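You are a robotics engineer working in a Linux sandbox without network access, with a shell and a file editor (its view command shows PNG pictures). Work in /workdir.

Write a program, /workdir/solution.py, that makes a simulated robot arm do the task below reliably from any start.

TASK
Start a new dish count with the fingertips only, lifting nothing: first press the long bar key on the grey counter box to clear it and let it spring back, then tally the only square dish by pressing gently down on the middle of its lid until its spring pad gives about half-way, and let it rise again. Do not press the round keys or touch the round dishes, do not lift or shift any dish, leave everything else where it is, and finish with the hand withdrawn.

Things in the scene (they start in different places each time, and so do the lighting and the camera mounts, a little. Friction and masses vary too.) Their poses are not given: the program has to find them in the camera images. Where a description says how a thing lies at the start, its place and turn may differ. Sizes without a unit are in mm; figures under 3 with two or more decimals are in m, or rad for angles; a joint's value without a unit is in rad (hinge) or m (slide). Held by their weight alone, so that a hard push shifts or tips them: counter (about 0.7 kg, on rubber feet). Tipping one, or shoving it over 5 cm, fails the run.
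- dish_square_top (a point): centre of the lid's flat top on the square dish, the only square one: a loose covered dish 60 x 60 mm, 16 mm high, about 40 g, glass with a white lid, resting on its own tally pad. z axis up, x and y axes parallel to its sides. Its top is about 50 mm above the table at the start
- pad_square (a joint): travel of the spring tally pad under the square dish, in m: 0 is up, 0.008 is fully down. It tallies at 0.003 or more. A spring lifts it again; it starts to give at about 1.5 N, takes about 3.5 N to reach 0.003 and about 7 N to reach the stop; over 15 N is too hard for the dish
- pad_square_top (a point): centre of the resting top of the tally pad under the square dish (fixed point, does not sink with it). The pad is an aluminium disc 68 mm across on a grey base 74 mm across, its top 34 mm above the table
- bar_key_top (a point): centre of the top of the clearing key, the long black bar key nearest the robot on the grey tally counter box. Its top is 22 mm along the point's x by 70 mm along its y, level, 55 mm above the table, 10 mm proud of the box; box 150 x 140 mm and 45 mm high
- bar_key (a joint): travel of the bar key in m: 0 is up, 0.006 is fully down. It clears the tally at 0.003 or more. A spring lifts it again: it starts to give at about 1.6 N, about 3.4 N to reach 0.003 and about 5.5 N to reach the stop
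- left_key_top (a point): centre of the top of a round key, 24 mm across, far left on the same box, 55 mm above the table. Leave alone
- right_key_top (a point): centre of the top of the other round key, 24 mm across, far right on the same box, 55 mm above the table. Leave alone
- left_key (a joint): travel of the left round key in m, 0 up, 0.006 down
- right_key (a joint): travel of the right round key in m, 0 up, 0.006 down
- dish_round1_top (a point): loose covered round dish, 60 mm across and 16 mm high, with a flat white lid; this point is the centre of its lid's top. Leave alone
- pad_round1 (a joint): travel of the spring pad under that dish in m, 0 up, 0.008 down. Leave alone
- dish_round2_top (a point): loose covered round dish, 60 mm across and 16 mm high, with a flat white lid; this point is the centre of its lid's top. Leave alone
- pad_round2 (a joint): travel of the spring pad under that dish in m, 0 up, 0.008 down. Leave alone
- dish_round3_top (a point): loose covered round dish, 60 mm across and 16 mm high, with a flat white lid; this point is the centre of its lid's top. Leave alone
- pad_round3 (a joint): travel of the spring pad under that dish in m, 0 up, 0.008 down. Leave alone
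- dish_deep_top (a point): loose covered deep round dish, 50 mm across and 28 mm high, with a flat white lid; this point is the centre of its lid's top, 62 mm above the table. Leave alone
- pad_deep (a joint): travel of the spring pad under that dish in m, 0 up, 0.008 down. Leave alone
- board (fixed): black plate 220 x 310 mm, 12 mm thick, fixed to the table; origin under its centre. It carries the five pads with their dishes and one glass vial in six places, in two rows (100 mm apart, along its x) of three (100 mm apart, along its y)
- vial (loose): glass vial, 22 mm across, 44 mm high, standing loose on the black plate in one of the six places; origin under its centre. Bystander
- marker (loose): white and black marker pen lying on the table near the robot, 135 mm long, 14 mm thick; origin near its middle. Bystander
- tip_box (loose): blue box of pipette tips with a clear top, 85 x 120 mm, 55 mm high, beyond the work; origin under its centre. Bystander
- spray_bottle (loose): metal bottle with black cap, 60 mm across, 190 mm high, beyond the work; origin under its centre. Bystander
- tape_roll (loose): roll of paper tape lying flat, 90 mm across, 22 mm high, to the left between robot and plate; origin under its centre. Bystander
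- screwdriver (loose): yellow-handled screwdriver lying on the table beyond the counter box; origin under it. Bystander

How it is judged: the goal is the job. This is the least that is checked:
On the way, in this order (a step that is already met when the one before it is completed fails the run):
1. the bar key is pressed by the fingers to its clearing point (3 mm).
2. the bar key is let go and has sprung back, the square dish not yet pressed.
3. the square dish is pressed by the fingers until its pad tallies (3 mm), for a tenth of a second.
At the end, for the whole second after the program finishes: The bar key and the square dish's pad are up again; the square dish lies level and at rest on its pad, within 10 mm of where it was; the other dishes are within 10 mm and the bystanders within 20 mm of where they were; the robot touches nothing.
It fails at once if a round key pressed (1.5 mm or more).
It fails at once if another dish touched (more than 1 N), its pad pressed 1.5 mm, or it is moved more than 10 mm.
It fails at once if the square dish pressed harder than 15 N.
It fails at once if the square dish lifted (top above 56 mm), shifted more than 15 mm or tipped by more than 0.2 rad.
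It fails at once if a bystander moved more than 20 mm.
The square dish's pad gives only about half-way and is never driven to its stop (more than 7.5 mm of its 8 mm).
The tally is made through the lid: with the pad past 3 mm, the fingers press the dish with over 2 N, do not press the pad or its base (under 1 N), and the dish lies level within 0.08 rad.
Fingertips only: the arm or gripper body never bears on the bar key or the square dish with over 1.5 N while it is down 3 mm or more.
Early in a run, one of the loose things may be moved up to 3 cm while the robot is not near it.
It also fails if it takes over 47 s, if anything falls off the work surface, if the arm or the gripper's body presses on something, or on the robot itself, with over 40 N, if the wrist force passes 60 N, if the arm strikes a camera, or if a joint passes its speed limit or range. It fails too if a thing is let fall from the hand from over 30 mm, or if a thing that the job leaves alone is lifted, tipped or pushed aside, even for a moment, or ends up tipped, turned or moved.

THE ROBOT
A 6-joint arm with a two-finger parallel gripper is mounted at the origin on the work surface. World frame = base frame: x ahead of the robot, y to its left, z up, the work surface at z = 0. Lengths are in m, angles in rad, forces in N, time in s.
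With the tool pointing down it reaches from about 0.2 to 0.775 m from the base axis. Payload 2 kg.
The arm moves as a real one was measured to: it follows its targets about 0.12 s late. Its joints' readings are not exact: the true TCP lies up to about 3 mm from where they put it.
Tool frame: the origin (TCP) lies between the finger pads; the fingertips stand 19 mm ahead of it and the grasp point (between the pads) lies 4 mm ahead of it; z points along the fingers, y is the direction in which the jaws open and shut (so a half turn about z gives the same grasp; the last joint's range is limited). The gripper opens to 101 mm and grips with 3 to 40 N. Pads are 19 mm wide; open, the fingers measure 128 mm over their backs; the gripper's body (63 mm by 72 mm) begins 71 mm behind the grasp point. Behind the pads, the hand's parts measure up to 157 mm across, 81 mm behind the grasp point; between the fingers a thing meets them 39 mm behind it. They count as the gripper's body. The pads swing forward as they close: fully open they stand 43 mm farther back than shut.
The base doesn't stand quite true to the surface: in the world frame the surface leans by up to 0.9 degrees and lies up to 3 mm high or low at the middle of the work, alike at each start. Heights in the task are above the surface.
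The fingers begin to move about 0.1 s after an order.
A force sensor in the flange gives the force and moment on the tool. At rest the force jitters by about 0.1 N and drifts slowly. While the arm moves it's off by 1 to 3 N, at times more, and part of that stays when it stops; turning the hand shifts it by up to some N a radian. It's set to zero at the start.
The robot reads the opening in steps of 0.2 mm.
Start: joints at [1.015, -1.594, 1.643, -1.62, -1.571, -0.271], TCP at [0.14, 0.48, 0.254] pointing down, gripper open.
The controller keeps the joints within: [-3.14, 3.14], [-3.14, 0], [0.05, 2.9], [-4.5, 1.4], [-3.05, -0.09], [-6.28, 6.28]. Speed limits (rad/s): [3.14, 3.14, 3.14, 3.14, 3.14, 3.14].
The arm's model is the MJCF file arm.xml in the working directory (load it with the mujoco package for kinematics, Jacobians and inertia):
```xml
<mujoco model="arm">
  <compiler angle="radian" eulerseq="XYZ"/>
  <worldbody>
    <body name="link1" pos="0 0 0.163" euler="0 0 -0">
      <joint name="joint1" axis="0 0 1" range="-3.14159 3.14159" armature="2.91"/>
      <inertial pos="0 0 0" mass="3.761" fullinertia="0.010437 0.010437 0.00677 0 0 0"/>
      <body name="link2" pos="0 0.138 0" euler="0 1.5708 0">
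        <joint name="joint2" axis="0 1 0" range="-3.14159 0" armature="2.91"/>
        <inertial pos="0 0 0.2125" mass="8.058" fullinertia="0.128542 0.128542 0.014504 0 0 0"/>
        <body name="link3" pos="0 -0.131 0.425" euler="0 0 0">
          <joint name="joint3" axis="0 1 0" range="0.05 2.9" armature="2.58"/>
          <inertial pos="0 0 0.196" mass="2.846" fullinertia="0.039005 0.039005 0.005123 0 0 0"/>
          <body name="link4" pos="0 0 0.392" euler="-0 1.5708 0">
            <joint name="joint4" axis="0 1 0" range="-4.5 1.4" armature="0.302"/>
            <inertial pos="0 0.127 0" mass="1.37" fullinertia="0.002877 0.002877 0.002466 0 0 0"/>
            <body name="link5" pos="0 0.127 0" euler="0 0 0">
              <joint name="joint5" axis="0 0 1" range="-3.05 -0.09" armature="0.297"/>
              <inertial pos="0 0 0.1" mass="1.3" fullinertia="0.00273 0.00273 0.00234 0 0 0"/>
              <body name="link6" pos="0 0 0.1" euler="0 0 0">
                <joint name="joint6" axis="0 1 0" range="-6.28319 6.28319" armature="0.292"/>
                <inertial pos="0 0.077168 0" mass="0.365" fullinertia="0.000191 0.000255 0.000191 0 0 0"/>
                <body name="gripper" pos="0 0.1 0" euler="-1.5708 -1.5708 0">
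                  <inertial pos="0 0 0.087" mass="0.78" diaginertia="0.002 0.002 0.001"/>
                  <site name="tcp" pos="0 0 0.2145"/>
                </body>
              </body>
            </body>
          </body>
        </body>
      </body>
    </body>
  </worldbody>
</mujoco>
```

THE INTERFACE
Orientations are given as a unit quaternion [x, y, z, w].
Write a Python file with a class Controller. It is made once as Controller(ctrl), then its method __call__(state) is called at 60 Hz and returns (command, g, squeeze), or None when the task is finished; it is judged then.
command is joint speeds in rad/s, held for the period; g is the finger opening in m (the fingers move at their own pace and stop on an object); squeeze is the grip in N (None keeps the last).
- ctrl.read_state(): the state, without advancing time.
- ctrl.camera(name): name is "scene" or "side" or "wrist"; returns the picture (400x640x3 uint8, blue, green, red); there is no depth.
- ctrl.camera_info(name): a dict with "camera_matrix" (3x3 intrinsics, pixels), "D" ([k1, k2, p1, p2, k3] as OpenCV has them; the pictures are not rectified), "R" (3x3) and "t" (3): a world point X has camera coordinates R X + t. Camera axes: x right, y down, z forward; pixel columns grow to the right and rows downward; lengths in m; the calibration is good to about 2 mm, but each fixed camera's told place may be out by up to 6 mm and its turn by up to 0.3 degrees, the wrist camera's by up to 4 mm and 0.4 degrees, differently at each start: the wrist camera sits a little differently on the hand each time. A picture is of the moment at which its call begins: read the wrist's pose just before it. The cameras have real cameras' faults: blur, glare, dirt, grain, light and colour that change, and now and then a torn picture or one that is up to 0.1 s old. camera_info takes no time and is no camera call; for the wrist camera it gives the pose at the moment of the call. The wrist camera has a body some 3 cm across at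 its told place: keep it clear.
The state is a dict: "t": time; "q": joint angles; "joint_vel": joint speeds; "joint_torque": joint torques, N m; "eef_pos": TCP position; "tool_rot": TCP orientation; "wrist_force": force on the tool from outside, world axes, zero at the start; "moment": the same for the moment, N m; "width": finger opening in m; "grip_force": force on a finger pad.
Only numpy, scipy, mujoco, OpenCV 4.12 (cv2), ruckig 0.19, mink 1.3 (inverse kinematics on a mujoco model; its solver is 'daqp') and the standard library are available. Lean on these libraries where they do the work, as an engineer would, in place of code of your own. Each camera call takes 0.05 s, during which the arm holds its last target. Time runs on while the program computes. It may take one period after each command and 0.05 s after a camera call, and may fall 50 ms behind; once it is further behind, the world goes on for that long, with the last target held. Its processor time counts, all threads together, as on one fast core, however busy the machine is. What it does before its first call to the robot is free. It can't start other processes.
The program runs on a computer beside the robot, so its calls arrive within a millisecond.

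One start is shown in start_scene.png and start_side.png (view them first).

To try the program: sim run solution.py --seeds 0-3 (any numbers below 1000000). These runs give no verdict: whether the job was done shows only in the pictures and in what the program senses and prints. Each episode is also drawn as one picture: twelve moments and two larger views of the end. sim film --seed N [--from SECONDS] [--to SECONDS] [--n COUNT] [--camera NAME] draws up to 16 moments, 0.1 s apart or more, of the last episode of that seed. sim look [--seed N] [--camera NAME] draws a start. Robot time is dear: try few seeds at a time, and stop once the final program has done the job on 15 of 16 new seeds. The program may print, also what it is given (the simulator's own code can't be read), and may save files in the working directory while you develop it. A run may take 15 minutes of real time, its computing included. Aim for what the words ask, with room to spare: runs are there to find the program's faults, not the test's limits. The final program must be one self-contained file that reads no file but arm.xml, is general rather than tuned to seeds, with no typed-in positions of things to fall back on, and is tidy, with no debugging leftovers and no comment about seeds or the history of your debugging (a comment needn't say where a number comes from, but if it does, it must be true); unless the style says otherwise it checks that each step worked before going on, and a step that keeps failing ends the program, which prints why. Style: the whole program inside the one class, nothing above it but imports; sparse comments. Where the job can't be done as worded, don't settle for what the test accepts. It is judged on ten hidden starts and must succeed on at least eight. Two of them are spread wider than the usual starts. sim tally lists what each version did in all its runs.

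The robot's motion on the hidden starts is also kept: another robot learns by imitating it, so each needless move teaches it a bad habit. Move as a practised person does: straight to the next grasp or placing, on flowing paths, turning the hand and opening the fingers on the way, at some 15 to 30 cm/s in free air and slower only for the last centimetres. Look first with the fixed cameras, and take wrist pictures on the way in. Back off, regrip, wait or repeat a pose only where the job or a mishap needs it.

View /workdir/start_scene.png

View /workdir/start_side.png

```bash
cd /workdir; ls -la; sim --help; sim run --help; sim look --help; nproc
```

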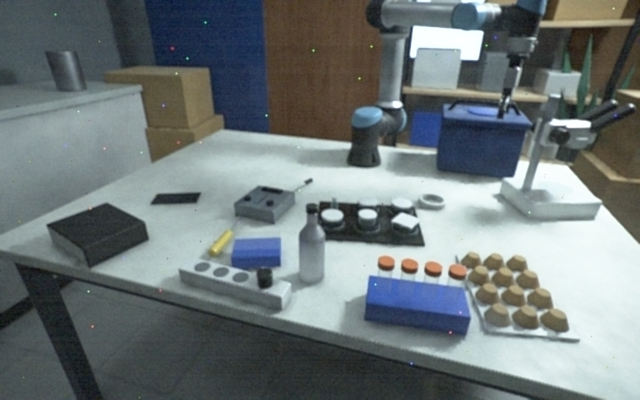

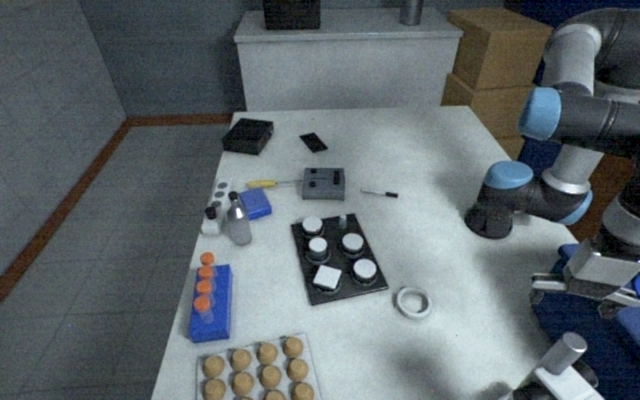

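```text
total 704
drwxr-xr-x  3 agent agent   4096 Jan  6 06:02 .
drwxr-xr-x 23 root  root    4096 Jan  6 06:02 ..
-rw-r--r--  1 agent agent   1909 Jan  1  1970 arm.xml
drwxr-xr-x  2 agent agent   4096 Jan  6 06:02 pics
-rw-r--r--  1 agent agent 329635 Jan  1  1970 start_scene.png
-rw-r--r--  1 agent agent 370760 Jan  1  1970 start_side.png
usage: sim [-h] {run,look,film,tally} ...

positional arguments:
  {run,look,film,tally}

options:
  -h, --help            show this help message and exit
usage: sim run [-h] [--seeds SEEDS] [--film] program

positional arguments:
  program

options:
  -h, --help     show this help message and exit
  --seeds SEEDS
  --film
usage: sim look [-h] [--seed SEED] [--camera CAMERA]

options:
  -h, --help       show this help message and exit
  --seed SEED
  --camera CAMERA
4
```

```bash
cd /workdir; sim look --seed 1; sim look --seed 1 --camera wrist; sim look --seed 2 --camera side; ls pics; sim film --help; sim tally; python -c "import matplotlib; print('mpl')"
```

```text
picture: /workdir/pics/look_1.png
picture: /workdir/pics/look_2.png
picture: /workdir/pics/look_3.png
look_1.png
look_2.png
look_3.png
usage: sim film [-h] [--seed SEED] [--from START] [--to STOP] [--n N]
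                [--camera CAMERA]

options:
  -h, --help       show this help message and exit
  --seed SEED
  --from START
  --to STOP
  --n N
  --camera CAMERA
no runs yet
Traceback (most recent call last):
  File "<string>", line 1, in <module>
    import matplotlib; print('mpl')
    ^^^^^^^^^^^^^^^^^
ModuleNotFoundError: No module named 'matplotlib'
```

View /workdir/pics/look_1.png

View /workdir/pics/look_2.png

View /workdir/pics/look_3.png

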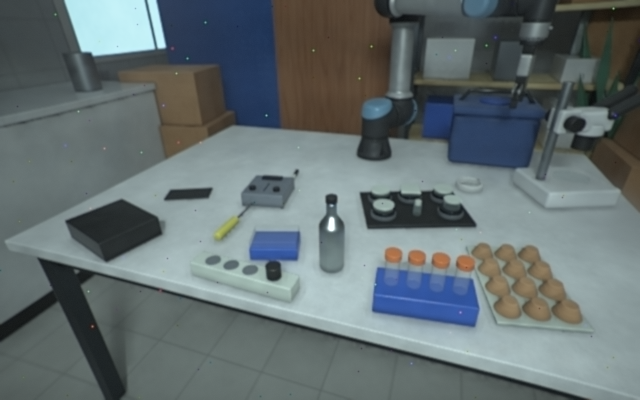

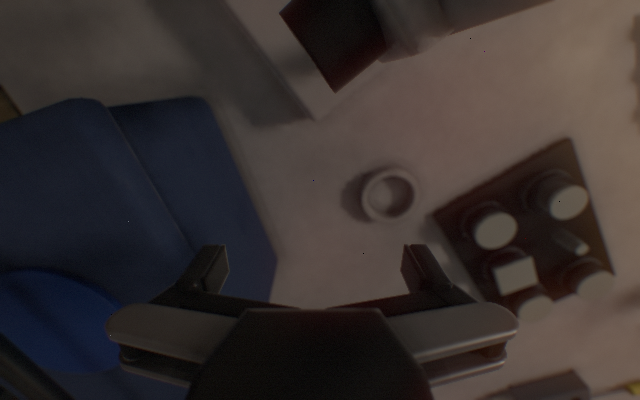

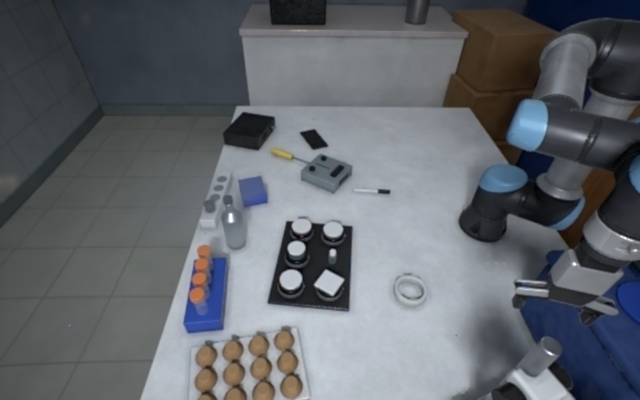

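```bash
cd /workdir; mkdir -p data; cat > probe0.py <<'E'
import numpy as np, pickle, time, os
class Controller:
    def __init__(s, ctrl):
        s.c=ctrl
    def __call__(s, st):
        d={'st':st}
        for n in ('side','scene','wrist'):
            d[n]=dict(info=s.c.camera_info(n), imgs=[s.c.camera(n) for _ in range(2)])
        k=len([f for f in os.listdir('data') if f.startswith('s_')])
        fn='data/s_%d.pkl'%(time.time()*1000%1e8)
        pickle.dump(d,open(fn,'wb'))
        print(fn); np.set_printoptions(precision=4,suppress=True)
        for n in ('side','scene','wrist'):
            i=d[n]['info']; R=np.array(i['R']); print(n,np.array(i['camera_matrix']).ravel(),i['D'],-R.T@i['t'],R.ravel())
        print(st)
        return None
E
sim run probe0.py --seeds 0-3; ls data
```

```text
seed 0: ran (1.6 s)
  peaks (forces smoothed over 0.04 s; joint_speed as a share of its limit): {'wrist_N': 0.02, 'joint_speed': 0.0}
  printed:
    data/s_15443450.pkl
    side [355.4889   0.     319.5      0.     355.4889 199.5      0.       0.
       1.    ] [-0.05  0.06  0.    0.    0.  ] [0.5755 0.803  0.8523] [-0.9996  0.0298 -0.0018  0.0215  0.6774 -0.7353 -0.0207 -0.7351 -0.6777]
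    scene [355.3556   0.     319.5      0.     355.3556 199.5      0.       0.
       1.    ] [-0.05  0.06  0.    0.    0.  ] [1.4575 0.2315 0.5392] [-0.3031  0.9528  0.0169  0.4202  0.1495 -0.895  -0.8553 -0.2642 -0.4457]
    wrist [268.5133   0.     319.5      0.     268.5133 199.5      0.       0.
       1.    ] [0. 0. 0. 0. 0.] [0.1676 0.5666 0.4086] [ 0.9595 -0.2816  0.0008 -0.258  -0.8782  0.4027 -0.1127 -0.3866 -0.9153]
    {'t': 0.0, 'q': array([ 1.0147, -1.5939,  1.6434, -1.6203, -1.5708, -0.2713]), 'joint_vel': array([ 0.0002, -0.0002, -0.0005, -0.0006, -0.0004, -0.    ]), 'joint_torque': array([  0.0301, -21.6134, -22.4859,  -2.4131,  -0.0176,   0.0116]), 'eef_pos': array([0.1405, 0.4799, 0.254 ]), 'tool_rot': array([ 0.8003,  0.5996, -0.    ,  0.    ]), 'wrist_force': array([0., 0., 0.]), 'moment': array([-0.0001, -0.0007,  0.0004]), 'grip_force': 0.0, 'width': 0.100772}
seed 1: ran (1.6 s)
  peaks (forces smoothed over 0.04 s; joint_speed as a share of its limit): {'wrist_N': 0.02, 'joint_speed': 0.0}
  printed:
    data/s_15441038.pkl
    side [355.4889   0.     319.5      0.     355.4889 199.5      0.       0.
       1.    ] [-0.05  0.06  0.    0.    0.  ] [0.592  0.8005 0.8481] [-0.9977  0.068  -0.0004  0.046   0.6698 -0.7411 -0.0501 -0.7394 -0.6714]
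    scene [355.3556   0.     319.5      0.     355.3556 199.5      0.       0.
       1.    ] [-0.05  0.06  0.    0.    0.  ] [1.4416 0.2522 0.5398] [-0.3247  0.9458 -0.0097  0.4441  0.1434 -0.8844 -0.8351 -0.2915 -0.4666]
    wrist [268.5133   0.     319.5      0.     268.5133 199.5      0.       0.
       1.    ] [0. 0. 0. 0. 0.] [0.1676 0.5666 0.4086] [ 0.9595 -0.2816  0.0008 -0.258  -0.8782  0.4027 -0.1127 -0.3866 -0.9153]
    {'t': 0.0, 'q': array([ 1.0147, -1.5939,  1.6434, -1.6203, -1.5708, -0.2713]), 'joint_vel': array([-0.0002,  0.0001, -0.0004, -0.0004,  0.0008,  0.0005]), 'joint_torque': array([  0.0364, -21.6514, -22.4716,  -2.4088,   0.0144,   0.027 ]), 'eef_pos': array([0.1405, 0.4799, 0.254 ]), 'tool_rot': array([0.8003, 0.5996, 0.    , 0.    ]), 'wrist_force': array([0., 0., 0.]), 'moment': array([0.0083, 0.0055, 0.0031]), 'grip_force': 0.0, 'width': 0.100772}
seed 2: ran (1.6 s)
  peaks (forces smoothed over 0.04 s; joint_speed as a share of its limit): {'wrist_N': 0.02, 'joint_speed': 0.0}
  printed:
    data/s_15438255.pkl
    side [355.4889   0.     319.5      0.     355.4889 199.5      0.       0.
       1.    ] [-0.05  0.06  0.    0.    0.  ] [0.577  0.8113 0.8563] [-0.9997  0.0214  0.0132  0.0047  0.6737 -0.739  -0.0247 -0.7387 -0.6736]
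    scene [355.3556   0.     319.5      0.     355.3556 199.5      0.       0.
       1.    ] [-0.05  0.06  0.    0.    0.  ] [1.43   0.2577 0.5339] [-0.3272  0.9446  0.0264  0.4079  0.1664 -0.8977 -0.8524 -0.2829 -0.4398]
    wrist [268.5133   0.     319.5      0.     268.5133 199.5      0.       0.
       1.    ] [0. 0. 0. 0. 0.] [0.1676 0.5666 0.4086] [ 0.9595 -0.2816  0.0008 -0.258  -0.8782  0.4027 -0.1127 -0.3866 -0.9153]
    {'t': 0.0, 'q': array([ 1.0147, -1.5939,  1.6434, -1.6203, -1.5708, -0.2713]), 'joint_vel': array([-0.0003, -0.0003,  0.0006, -0.0001,  0.0005, -0.0005]), 'joint_torque': array([  0.0302, -21.6769, -22.4871,  -2.4137,  -0.015 ,  -0.0208]), 'eef_pos': array([0.1405, 0.4799, 0.254 ]), 'tool_rot': array([0.8003, 0.5996, 0.    , 0.    ]), 'wrist_force': array([0., 0., 0.]), 'moment': array([-0.0001,  0.0012,  0.0009]), 'grip_force': 0.0, 'width': 0.100772}
seed 3: ran (1.6 s)
  peaks (forces smoothed over 0.04 s; joint_speed as a share of its limit): {'wrist_N': 0.02, 'joint_speed': 0.0}
  printed:
    data/s_15443396.pkl
    side [355.4889   0.     319.5      0.     355.4889 199.5      0.       0.
       1.    ] [-0.05  0.06  0.    0.    0.  ] [0.5929 0.8136 0.8452] [-0.9985  0.0536  0.0093  0.0299  0.6829 -0.7299 -0.0455 -0.7286 -0.6835]
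    scene [355.3556   0.     319.5      0.     355.3556 199.5      0.       0.
       1.    ] [-0.05  0.06  0.    0.    0.  ] [1.447  0.2575 0.5346] [-0.3359  0.9419  0.0044  0.4013  0.1473 -0.904  -0.8521 -0.3019 -0.4274]
    wrist [268.5133   0.     319.5      0.     268.5133 199.5      0.       0.
       1.    ] [0. 0. 0. 0. 0.] [0.1676 0.5666 0.4086] [ 0.9595 -0.2816  0.0008 -0.258  -0.8782  0.4027 -0.1127 -0.3866 -0.9153]
    {'t': 0.0, 'q': array([ 1.0147, -1.5939,  1.6434, -1.6203, -1.5708, -0.2713]), 'joint_vel': array([-0.0004,  0.0003,  0.0002, -0.    , -0.    , -0.0003]), 'joint_torque': array([  0.0059, -21.7198, -22.4936,  -2.3812,  -0.0013,  -0.0041]), 'eef_pos': array([0.1405, 0.4799, 0.254 ]), 'tool_rot': array([ 0.8003,  0.5996,  0.    , -0.    ]), 'wrist_force': array([0., 0., 0.]), 'moment': array([-0.0065,  0.001 ,  0.005 ]), 'grip_force': 0.0, 'width': 0.100772}
4 run
s_15438255.pkl
s_15441038.pkl
s_15443396.pkl
s_15443450.pkl
```

```bash
cd /workdir; cat > tools.py <<'E'
import numpy as np, cv2, pickle, glob
def ortho(img,info,z,x0,x1,y0,y1,res):
    xs=np.arange(x1,x0,-res); ys=np.arange(y1,y0,-res)
    X,Y=np.meshgrid(xs,ys,indexing='ij')
    P=np.stack([X,Y,np.full_like(X,z)],-1).reshape(-1,3)
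    uv,_=cv2.projectPoints(P,cv2.Rodrigues(np.array(info['R']))[0],np.array(info['t']),np.array(info['camera_matrix']),np.array(info['D'],float))
    uv=uv.reshape(*X.shape,2).astype(np.float32)
    return cv2.remap(img,uv[...,0],uv[...,1],cv2.INTER_CUBIC)
E
python -c "
from tools import *
rows=[]
for f in sorted(glob.glob('data/s_*')):
    d=pickle.load(open(f,'rb'))
    rows.append(np.hstack([ortho(d[n]['imgs'][0],d[n]['info'],0.05,0.2,0.85,-0.45,0.45,0.0015) for n in ('side','scene')]))
cv2.imwrite('pics/o.png',np.vstack(rows))
"
for s in 4 5 6 7 8 9 10 11 12 13 14 15; do sim look --seed $s --camera side; done; ls pics
```

View /workdir/pics/o.png

```text
picture: /workdir/pics/look_4.png
picture: /workdir/pics/look_5.png
picture: /workdir/pics/look_6.png
picture: /workdir/pics/look_7.png
picture: /workdir/pics/look_8.png
picture: /workdir/pics/look_9.png
picture: /workdir/pics/look_10.png
picture: /workdir/pics/look_11.png
picture: /workdir/pics/look_12.png
picture: /workdir/pics/look_13.png
picture: /workdir/pics/look_14.png
picture: /workdir/pics/look_15.png
look_1.png
look_10.png
look_11.png
look_12.png
look_13.png
look_14.png
look_15.png
look_2.png
look_3.png
look_4.png
look_5.png
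look_6.png
look_7.png
look_8.png
look_9.png
o.png
```

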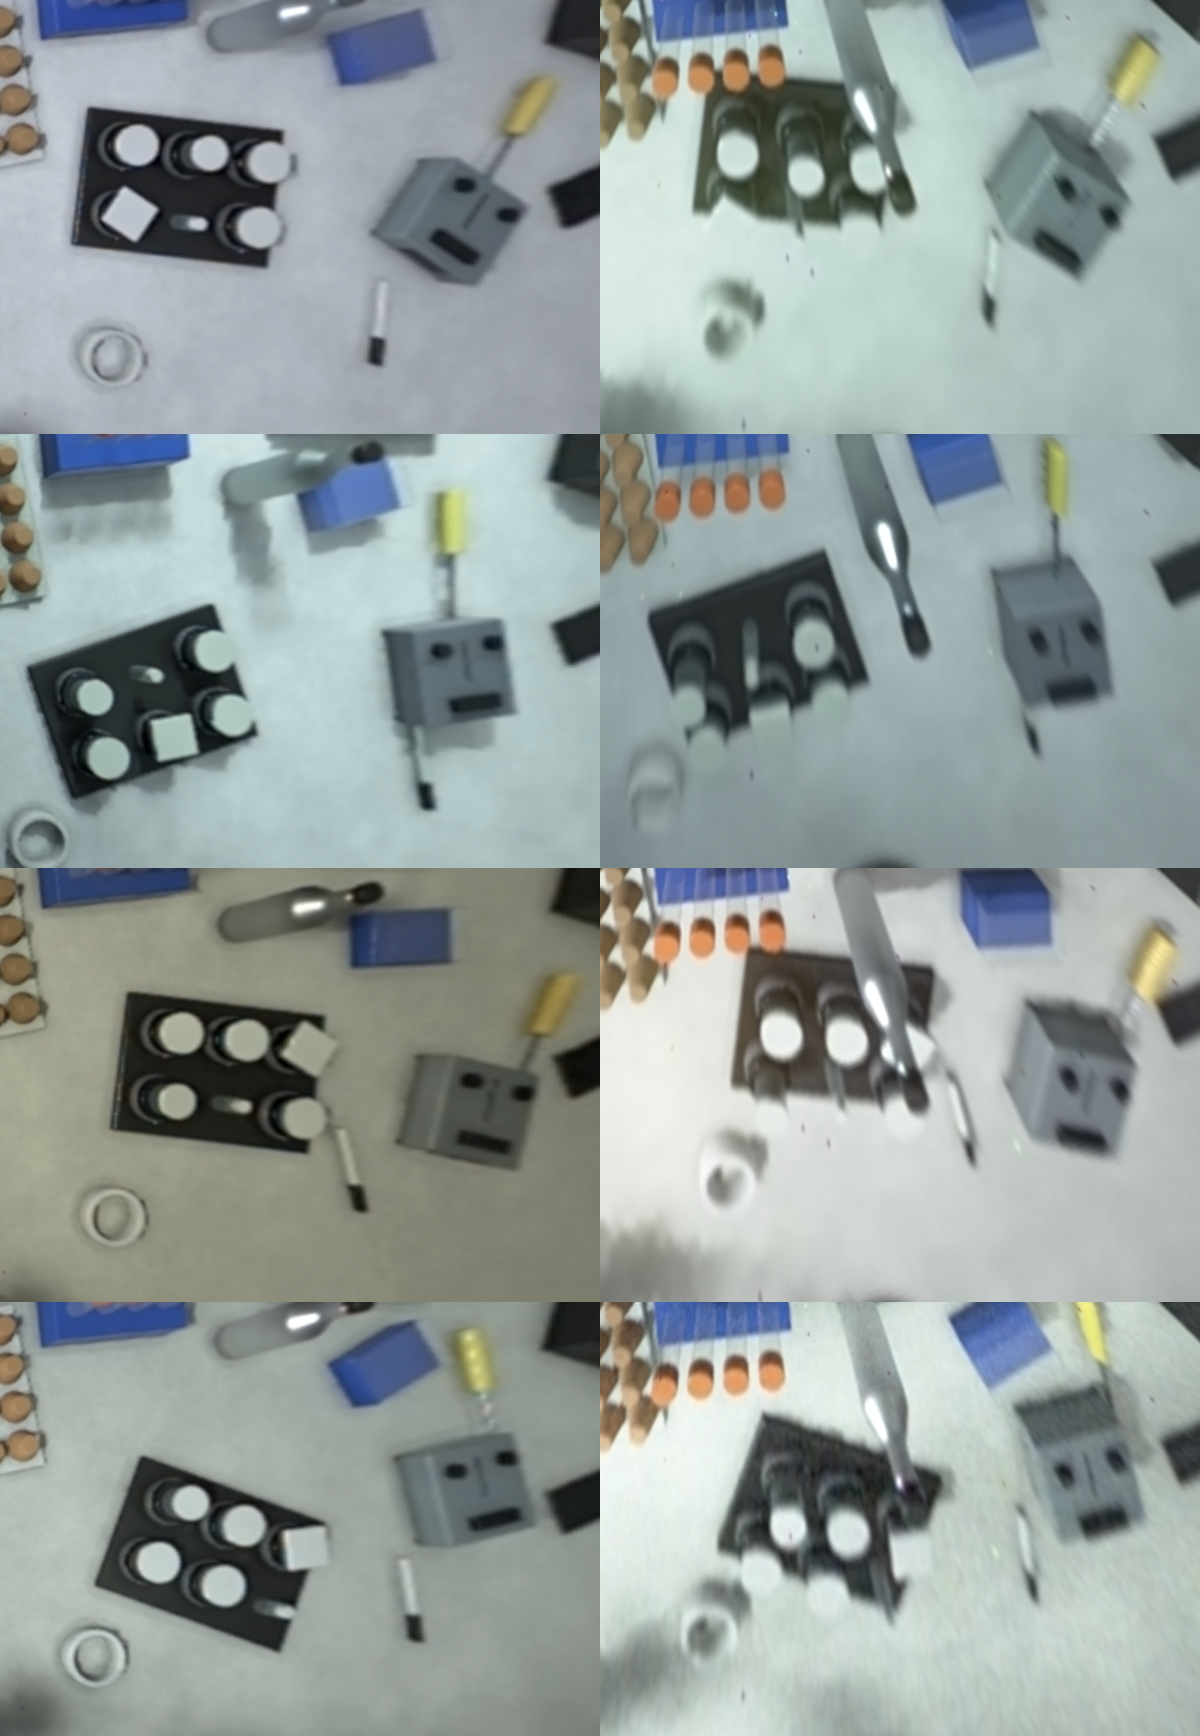

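```bash
cd /workdir; python -c "
import cv2,numpy as np
im=[cv2.resize(cv2.imread('pics/look_%d.png'%i)[110:350,190:470],None,fx=1.5,fy=1.5) for i in range(4,16)]
cv2.imwrite('pics/o.png',np.vstack([np.hstack(im[i:i+4]) for i in (0,4,8)]))"
```

View /workdir/pics/o.png

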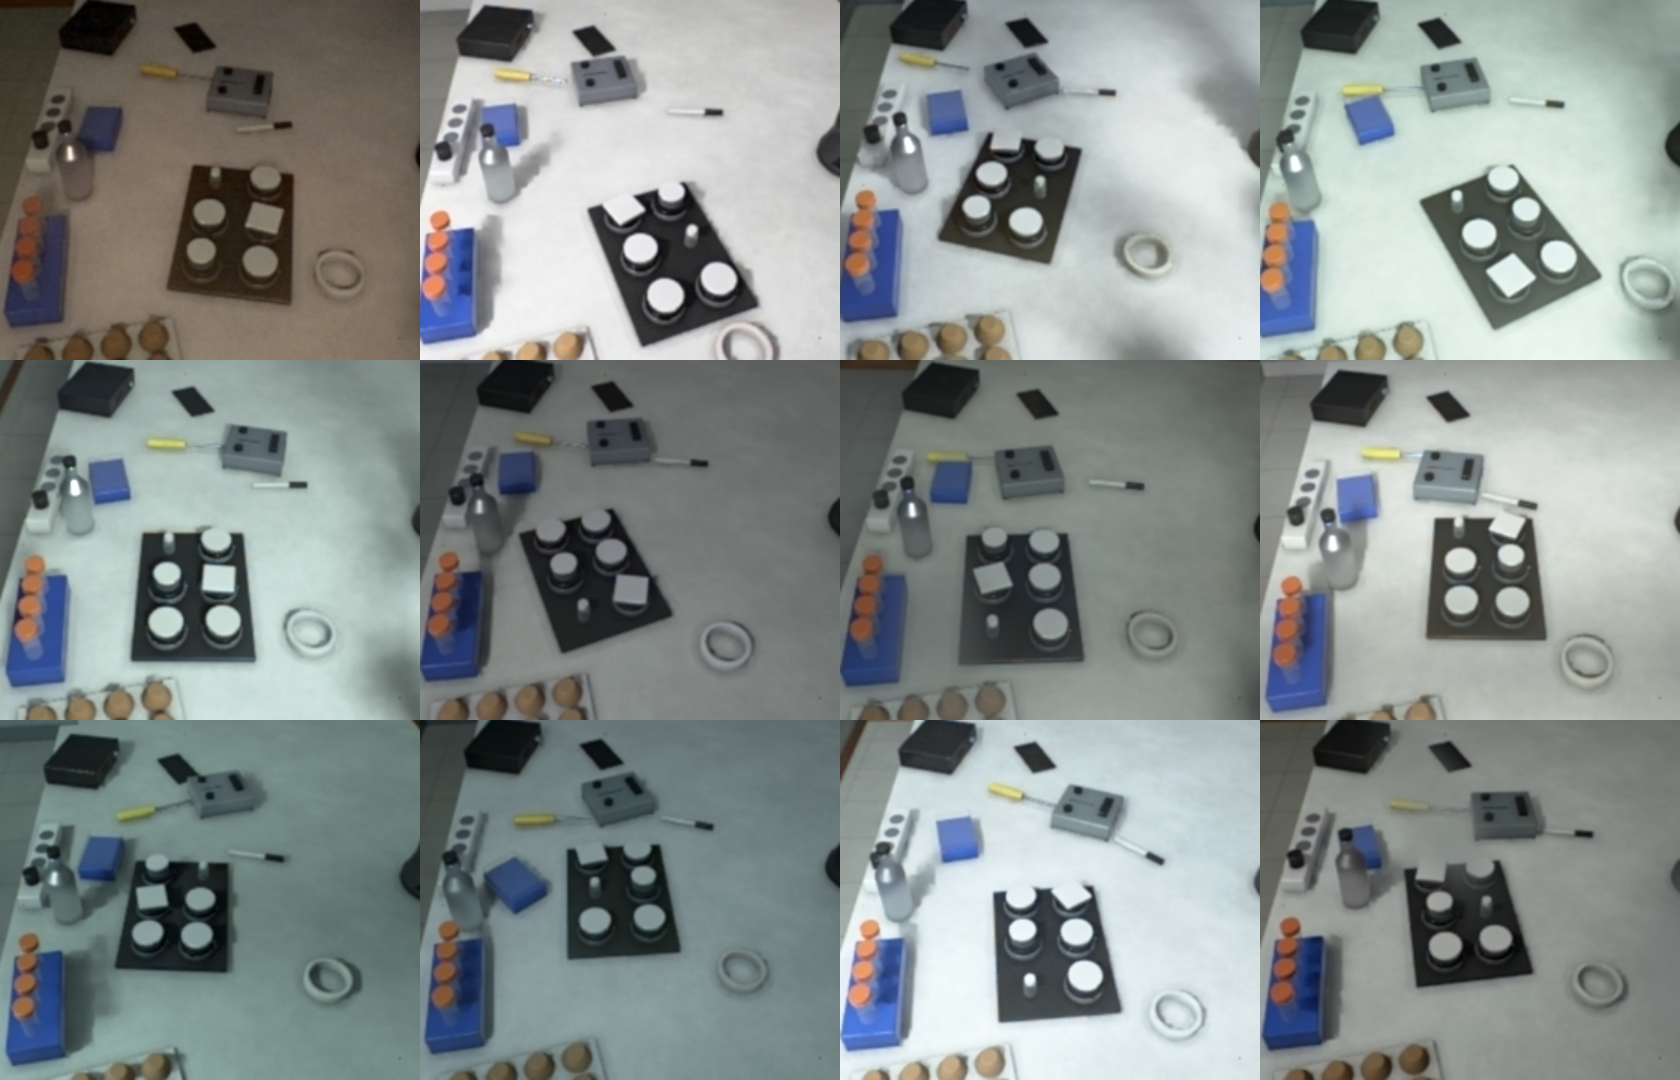

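```bash
cd /workdir; mkdir -p looks; for s in $(seq 16 75); do f=$(sim look --seed $s --camera side | awk '{print $2}'); mv $f looks/side_$s.png; done; for i in $(seq 4 15); do cp pics/look_$i.png looks/side_$i.png; done
cat > solution.py <<'E'
import cv2
import mink
import mujoco
import numpy as np
import ruckig


class Controller:
    DT = 1 / 60
    TIP = 0.019
    KEY_TOP, LID_TOP, PLATE_TOP = 0.055, 0.050, 0.012
    KEY_MID = 0.050
    ROUND_KEYS = ((0.075, 0.038), (0.075, -0.038))

    def __init__(self, ctrl):
        cv2.setNumThreads(1)
        self.ctrl = ctrl

    def pattern(self, name, yaw, res):
        """Signed distance to the shape's outline -> picture and mask."""
        half = {"keys": 0.075, "plate": 0.215, "square": 0.052, "round": 0.052}[name]
        n = round(half / res)
        u, v = np.mgrid[-n:n + 1, -n:n + 1].astype(np.float32) * res
        c, s = np.float32(np.cos(yaw)), np.float32(np.sin(yaw))
        x, y = c * u + s * v, c * v - s * u
        def box(a, b, x0=0):
            return np.maximum(abs(x - x0) - a / 2, abs(y) - b / 2)
        if name == "keys":
            x = x + 0.035
            d = box(0.022, 0.070)
            for kx, ky in self.ROUND_KEYS:
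                d = np.minimum(d, np.hypot(x - kx, y - ky) - 0.012)
            mask = box(0.118, 0.120, 0.037) < 0
        elif name == "plate":
            d = box(0.220, 0.310)
            mask = abs(d) < 0.025
        else:
            d = -box(0.06, 0.06) if name == "square" else 0.03 - np.hypot(x, y)
            mask = np.hypot(x, y) < 0.048
        return np.clip(d / (2 * res) , -0.5, 0.5).astype(np.float32), mask.astype(np.float32)

    def rectify(self, shot, centre, half, z, res):
        grey, info = shot
        n = np.round(np.broadcast_to(half, 2) / res).astype(int)
        origin = np.asarray(centre) - n * res
        R, t, K = (np.asarray(info[k], float) for k in ("R", "t", "camera_matrix"))
        plane = np.column_stack([R[:, 1] * res, R[:, 0] * res, R @ [*origin, z] + t])
        maps = cv2.initUndistortRectifyMap(K, np.asarray(info["D"], float), np.linalg.inv(plane), np.eye(3),
                                           (2 * n[1] + 1, 2 * n[0] + 1), cv2.CV_32FC1)
        return cv2.remap(grey, *maps, cv2.INTER_LINEAR, borderMode=cv2.BORDER_REPLICATE), origin

    def match(self, shot, name, z, centre, reach, yaws, res):
        pats = [self.pattern(name, a, res) for a in yaws]
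        n = len(pats[0][0]) // 2
        view, origin = self.rectify(shot, centre, np.add(reach, n * res), z, res)
        view -= view.mean()
        best = (-1,)
        for a, (p, m) in zip(yaws, pats):
            w = m / m.sum()
            p = (p - (p * w).sum())
            p = p * w / np.sqrt((p * p * w).sum())
            mean = cv2.matchTemplate(view, w, cv2.TM_CCORR)
            var = cv2.matchTemplate(view * view, w, cv2.TM_CCORR) - mean ** 2
            sc = cv2.matchTemplate(view, p, cv2.TM_CCORR) / np.sqrt(np.maximum(var, 0) + 4)
            _, top, _, (j, i) = cv2.minMaxLoc(sc)
            if top > best[0]:
                best = (top, origin + (np.array([i, j]) + n) * res, a)
        return best
E
cat > t1.py <<'E'
from tools import *
import time, solution
C=solution.Controller(None)
D=[pickle.load(open(f,'rb')) for f in sorted(glob.glob('data/s_*'))]
S=[(d['side']['imgs'][0],d['side']['info']) for d in D]+[(cv2.imread(f),D[0]['side']['info']) for f in sorted(glob.glob('looks/side*'))]
T=[]
for k,(im,info) in enumerate(S):
    t0=time.time()
    shot=(cv2.cvtColor(im,6).astype(np.float32),info)
    ks=C.match(shot,'keys',.05,(.5,0),(.27,.55),np.radians(np.arange(-72,73,12)),.005)
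    pl=C.match(shot,'plate',.012,(.5,0),(.25,.45),np.radians(np.arange(-90,90,6)),.01)
    c,s=np.cos(pl[2]),np.sin(pl[2]); r=[]
    for a in (-.05,.05):
        for b in (-.1,0,.1):
            p=pl[1]+[c*a-s*b,s*a+c*b]
            q=C.match(shot,'square',.05,p,.02,np.radians(np.arange(0,90,10)),.002)
            o=C.match(shot,'round',.05,p,.02,[0],.002)
            r.append((q[0]-o[0],q[0],q[1],q[2]))
    r.sort(key=lambda x:-x[0])
    print(k,'keys %.2f'%ks[0],ks[1].round(2),round(np.degrees(ks[2])),'plate %.2f'%pl[0],pl[1].round(2),round(np.degrees(pl[2])),[(round(x[0],2),round(x[1],2)) for x in r[:3]],round(time.time()-t0,2))
    o=ortho(im,info,.05,.25,.8,-.5,.4,.004)
    for p in (ks[1],r[0][2]): cv2.circle(o,(int((.4-p[1])/.004),int((.8-p[0])/.004)),3,(0,0,255),-1)
    cv2.putText(o,str(k),(2,132),0,.5,(0,255,255)); T.append(o)
while len(T)%8: T.append(T[0]*0)
cv2.imwrite('pics/o.png',np.vstack([np.hstack(T[i:i+8]) for i in range(0,len(T),8)]))
E
python t1.py
```

View /workdir/pics/o.png

```text
0 keys 0.79 [ 0.51 -0.25] -36 plate 0.82 [0.57 0.15] -6 [(0.14, 0.96), (-0.04, 0.7), (-0.05, 0.72)] 0.33
1 keys 0.77 [ 0.48 -0.26] 12 plate 0.71 [0.44 0.21] 18 [(0.14, 0.95), (-0.04, 0.61), (-0.07, 0.63)] 0.29
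2 keys 0.76 [ 0.48 -0.28] -12 plate 0.80 [0.54 0.09] -6 [(0.11, 0.79), (-0.04, 0.73), (-0.05, 0.89)] 0.26
3 keys 0.82 [ 0.56 -0.28] 12 plate 0.82 [0.47 0.1 ] -18 [(0.09, 0.77), (0.09, 0.33), (-0.07, 0.89)] 0.26
4 keys 0.78 [ 0.55 -0.19] 12 plate 0.79 [0.58 0.17] 0 [(0.15, 0.96), (-0.06, 0.72), (-0.07, 0.33)] 0.26
5 keys 0.78 [ 0.55 -0.16] -12 plate 0.83 [0.49 0.12] 0 [(0.1, 0.77), (-0.0, 0.21), (-0.07, 0.89)] 0.26
6 keys 0.81 [ 0.47 -0.34] 12 plate 0.75 [0.59 0.06] -6 [(0.12, 0.96), (0.02, 0.27), (-0.03, 0.59)] 0.26
7 keys 0.73 [ 0.53 -0.33] 24 plate 0.79 [0.54 0.02] 0 [(0.09, 0.73), (-0.02, 0.61), (-0.04, 0.41)] 0.28
8 keys 0.74 [ 0.4  -0.26] -24 plate 0.78 [0.52 0.16] 0 [(0.1, 0.71), (-0.04, 0.63), (-0.06, 0.88)] 0.27
9 keys 0.76 [ 0.42 -0.25] 0 plate 0.80 [0.53 0.08] 6 [(0.07, 0.7), (-0.03, 0.6), (-0.05, 0.46)] 0.3
10 keys 0.75 [ 0.46 -0.32] -12 plate 0.74 [0.55 0.17] -18 [(0.15, 0.96), (-0.04, 0.72), (-0.06, 0.89)] 0.28
11 keys 0.72 [ 0.46 -0.24] 12 plate 0.78 [0.52 0.11] 0 [(0.08, 0.71), (-0.03, 0.61), (-0.06, 0.89)] 0.29
12 keys 0.80 [ 0.56 -0.26] -12 plate 0.76 [0.61 0.08] -18 [(0.13, 0.9), (0.04, 0.25), (-0.05, 0.67)] 0.3
13 keys 0.77 [ 0.55 -0.22] 12 plate 0.81 [0.5  0.12] 12 [(0.15, 0.95), (-0.04, 0.69), (-0.07, 0.46)] 0.29
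14 keys 0.76 [ 0.52 -0.15] 0 plate 0.81 [0.53 0.16] -18 [(0.14, 0.95), (0.02, 0.23), (-0.04, 0.66)] 0.27
15 keys 0.79 [ 0.49 -0.23] 0 plate 0.85 [0.57 0.17] 0 [(0.14, 0.95), (-0.03, 0.59), (-0.04, 0.59)] 0.27
16 keys 0.72 [ 0.48 -0.24] -12 plate 0.82 [0.48 0.25] 6 [(0.13, 0.96), (-0.05, 0.52), (-0.06, 0.37)] 0.28
17 keys 0.70 [ 0.54 -0.37] 12 plate 0.71 [0.55 0.14] 6 [(0.11, 0.72), (-0.02, 0.68), (-0.03, 0.89)] 0.29
18 keys 0.70 [ 0.5  -0.34] 0 plate 0.72 [0.58 0.  ] -24 [(0.15, 0.92), (-0.01, 0.69), (-0.02, 0.13)] 0.28
19 keys 0.78 [ 0.42 -0.36] -24 plate 0.79 [0.6  0.13] 12 [(0.14, 0.95), (0.03, 0.27), (-0.02, 0.65)] 0.24
20 keys 0.81 [ 0.38 -0.22] 12 plate 0.78 [0.6  0.15] 12 [(0.08, 0.68), (-0.04, 0.62), (-0.06, 0.89)] 0.28
21 keys 0.70 [ 0.38 -0.36] -36 plate 0.77 [0.51 0.03] 0 [(0.16, 0.89), (-0.01, 0.7), (-0.02, 0.7)] 0.29
22 keys 0.70 [ 0.38 -0.38] 0 plate 0.84 [0.52 0.08] 0 [(0.16, 0.94), (0.0, 0.17), (-0.05, 0.89)] 0.29
23 keys 0.79 [ 0.5  -0.24] -12 plate 0.79 [0.59 0.15] 6 [(0.14, 0.98), (-0.07, 0.69), (-0.07, 0.38)] 0.29
24 keys 0.81 [ 0.4  -0.23] 24 plate 0.86 [0.59 0.09] 0 [(0.07, 0.67), (-0.04, 0.62), (-0.07, 0.89)] 0.27
25 keys 0.77 [ 0.45 -0.3 ] 24 plate 0.86 [0.61 0.08] 0 [(0.17, 0.88), (-0.01, 0.88), (-0.02, 0.66)] 0.27
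26 keys 0.76 [ 0.48 -0.3 ] -24 plate 0.83 [0.62 0.07] -6 [(0.16, 0.93), (-0.03, 0.56), (-0.03, 0.6)] 0.28
27 keys 0.67 [ 0.49 -0.33] 0 plate 0.70 [0.57 0.08] 12 [(0.02, 0.6), (-0.02, 0.3), (-0.04, 0.89)] 0.28
28 keys 0.76 [ 0.52 -0.24] 0 plate 0.76 [0.6  0.13] -6 [(0.16, 0.95), (-0.04, 0.68), (-0.07, 0.54)] 0.28
29 keys 0.81 [ 0.56 -0.24] 12 plate 0.84 [0.58 0.09] -6 [(0.15, 0.96), (0.05, 0.25), (-0.04, 0.63)] 0.27
30 keys 0.78 [ 0.51 -0.21] 12 plate 0.83 [0.47 0.13] 6 [(0.08, 0.72), (-0.05, 0.48), (-0.07, 0.88)] 0.26
31 keys 0.73 [ 0.48 -0.2 ] 0 plate 0.64 [0.44 0.19] 30 [(0.1, 0.85), (-0.03, 0.39), (-0.06, 0.77)] 0.3
32 keys 0.81 [ 0.44 -0.24] 0 plate 0.89 [0.48 0.12] 0 [(0.07, 0.7), (0.04, 0.3), (-0.07, 0.88)] 0.31
33 keys 0.78 [ 0.5  -0.22] 24 plate 0.73 [0.48 0.07] 12 [(0.09, 0.75), (-0.02, 0.56), (-0.06, 0.89)] 0.3
34 keys 0.75 [ 0.42 -0.26] -12 plate 0.80 [0.47 0.16] -12 [(0.16, 0.95), (0.04, 0.24), (-0.04, 0.74)] 0.32
35 keys 0.72 [ 0.5  -0.33] 12 plate 0.75 [0.47 0.07] 6 [(0.14, 0.93), (-0.03, 0.68), (-0.04, 0.69)] 0.3
36 keys 0.80 [ 0.6 -0.2] -12 plate 0.73 [0.45 0.28] 36 [(0.15, 0.97), (-0.06, 0.37), (-0.08, 0.77)] 0.29
37 keys 0.73 [ 0.46 -0.21] 0 plate 0.71 [0.52 0.08] -18 [(0.11, 0.81), (-0.05, 0.88), (-0.07, 0.84)] 0.24
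38 keys 0.78 [ 0.55 -0.23] 0 plate 0.81 [0.62 0.14] 30 [(0.16, 0.95), (0.03, 0.23), (-0.04, 0.65)] 0.28
39 keys 0.76 [ 0.44 -0.34] -12 plate 0.84 [0.61 0.12] 6 [(0.15, 0.94), (-0.03, 0.74), (-0.05, 0.89)] 0.29
40 keys 0.78 [ 0.52 -0.24] 24 plate 0.67 [0.46 0.16] 12 [(0.12, 0.84), (0.02, 0.33), (-0.04, 0.89)] 0.28
41 keys 0.81 [ 0.59 -0.23] 0 plate 0.72 [0.44 0.23] 12 [(0.13, 0.94), (-0.05, 0.44), (-0.06, 0.79)] 0.28
42 keys 0.74 [ 0.51 -0.27] -12 plate 0.72 [0.57 0.12] -12 [(0.15, 0.95), (-0.04, 0.7), (-0.04, 0.69)] 0.3
43 keys 0.84 [ 0.5 -0.2] -24 plate 0.72 [0.56 0.14] 24 [(0.1, 0.82), (-0.07, 0.72), (-0.08, 0.45)] 0.31
44 keys 0.80 [ 0.54 -0.18] -12 plate 0.87 [0.48 0.16] 0 [(0.15, 0.95), (0.02, 0.2), (-0.05, 0.73)] 0.34
45 keys 0.76 [ 0.56 -0.32] 12 plate 0.77 [0.45 0.22] 18 [(0.1, 0.71), (-0.04, 0.51), (-0.05, 0.44)] 0.31
46 keys 0.72 [ 0.44 -0.34] 12 plate 0.80 [0.48 0.04] 12 [(0.15, 0.93), (-0.03, 0.62), (-0.05, 0.89)] 0.3
47 keys 0.74 [ 0.38 -0.29] -24 plate 0.74 [0.55 0.03] 18 [(0.09, 0.73), (-0.05, 0.57), (-0.05, 0.85)] 0.34
48 keys 0.70 [ 0.44 -0.29] -12 plate 0.77 [0.58 0.08] 12 [(0.16, 0.94), (-0.02, 0.67), (-0.02, 0.7)] 0.28
49 keys 0.76 [ 0.6 -0.3] -12 plate 0.84 [0.6  0.03] 6 [(0.14, 0.94), (-0.03, 0.66), (-0.04, 0.88)] 0.29
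50 keys 0.77 [ 0.49 -0.24] -12 plate 0.85 [0.58 0.1 ] 0 [(0.14, 0.96), (-0.05, 0.73), (-0.07, 0.56)] 0.28
51 keys 0.73 [ 0.6  -0.18] 24 plate 0.67 [0.47 0.21] 12 [(0.15, 0.92), (-0.04, 0.69), (-0.04, 0.7)] 0.28
52 keys 0.77 [ 0.62 -0.2 ] -24 plate 0.81 [0.64 0.13] 12 [(0.15, 0.96), (-0.05, 0.67), (-0.06, 0.88)] 0.28
53 keys 0.77 [ 0.5  -0.31] -12 plate 0.77 [0.64 0.04] -6 [(0.16, 0.92), (-0.02, 0.72), (-0.03, 0.9)] 0.28
54 keys 0.71 [ 0.42 -0.36] -12 plate 0.74 [0.56 0.13] -6 [(0.16, 0.96), (-0.03, 0.67), (-0.04, 0.67)] 0.28
55 keys 0.76 [ 0.5  -0.32] 0 plate 0.80 [0.55 0.1 ] -12 [(0.11, 0.81), (-0.05, 0.74), (-0.08, 0.88)] 0.29
56 keys 0.74 [ 0.57 -0.32] 24 plate 0.70 [0.59 0.06] -18 [(0.08, 0.7), (-0.01, 0.66), (-0.04, 0.89)] 0.25
57 keys 0.71 [ 0.48 -0.39] 0 plate 0.78 [0.59 0.06] -12 [(0.16, 0.94), (0.01, 0.19), (-0.02, 0.63)] 0.23
58 keys 0.71 [ 0.4  -0.32] 0 plate 0.75 [0.52 0.09] -12 [(0.09, 0.76), (-0.02, 0.67), (-0.05, 0.89)] 0.21
59 keys 0.71 [ 0.5  -0.25] 12 plate 0.76 [0.48 0.18] 12 [(0.15, 0.94), (0.02, 0.3), (-0.04, 0.74)] 0.23
60 keys 0.74 [ 0.38 -0.42] -24 plate 0.79 [0.57 0.07] 6 [(0.09, 0.72), (-0.03, 0.88), (-0.04, 0.88)] 0.26
61 keys 0.79 [ 0.46 -0.21] 0 plate 0.70 [0.57 0.05] -18 [(0.08, 0.76), (-0.04, 0.72), (-0.06, 0.46)] 0.26
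62 keys 0.73 [ 0.45 -0.2 ] 12 plate 0.62 [0.44 0.18] 12 [(0.09, 0.72), (-0.03, 0.7), (-0.04, 0.88)] 0.27
63 keys 0.78 [ 0.47 -0.15] 24 plate 0.83 [0.63 0.19] 18 [(0.15, 0.95), (0.02, 0.13), (-0.07, 0.46)] 0.27
64 keys 0.69 [ 0.48 -0.3 ] -12 plate 0.67 [0.62 0.11] 6 [(0.16, 0.94), (-0.02, 0.67), (-0.02, 0.71)] 0.3
65 keys 0.73 [ 0.4  -0.32] -12 plate 0.74 [0.49 0.08] 18 [(0.1, 0.77), (-0.01, 0.19), (-0.05, 0.89)] 0.33
66 keys 0.76 [ 0.44 -0.2 ] 12 plate 0.71 [0.59 0.07] -12 [(0.14, 0.96), (-0.04, 0.76), (-0.04, 0.39)] 0.32
67 keys 0.70 [ 0.53 -0.3 ] 12 plate 0.71 [0.45 0.18] 24 [(0.17, 0.92), (-0.01, 0.37), (-0.03, 0.87)] 0.33
68 keys 0.72 [ 0.55 -0.2 ] -12 plate 0.73 [0.48 0.17] 18 [(0.11, 0.79), (-0.06, 0.89), (-0.06, 0.43)] 0.32
69 keys 0.80 [ 0.47 -0.29] 24 plate 0.80 [0.52 0.1 ] 18 [(0.15, 0.91), (0.05, 0.26), (-0.01, 0.49)] 0.34
70 keys 0.78 [ 0.49 -0.25] -12 plate 0.83 [0.57 0.14] -12 [(0.14, 0.96), (0.04, 0.22), (-0.04, 0.6)] 0.32
71 keys 0.84 [ 0.44 -0.21] 12 plate 0.83 [0.5 0.1] -18 [(0.15, 0.95), (0.03, 0.24), (-0.04, 0.65)] 0.3
72 keys 0.75 [ 0.53 -0.32] 0 plate 0.69 [0.47 0.17] 36 [(0.08, 0.63), (-0.03, 0.88), (-0.04, 0.83)] 0.31
73 keys 0.75 [ 0.44 -0.28] 12 plate 0.85 [0.56 0.15] 0 [(0.16, 0.95), (0.0, 0.17), (-0.05, 0.66)] 0.32
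74 keys 0.77 [ 0.38 -0.27] -12 plate 0.86 [0.56 0.16] 0 [(0.13, 0.95), (0.03, 0.17), (-0.05, 0.69)] 0.3
75 keys 0.72 [ 0.52 -0.31] 0 plate 0.75 [0.6  0.12] 18 [(0.15, 0.95), (-0.04, 0.64), (-0.04, 0.66)] 0.3
```

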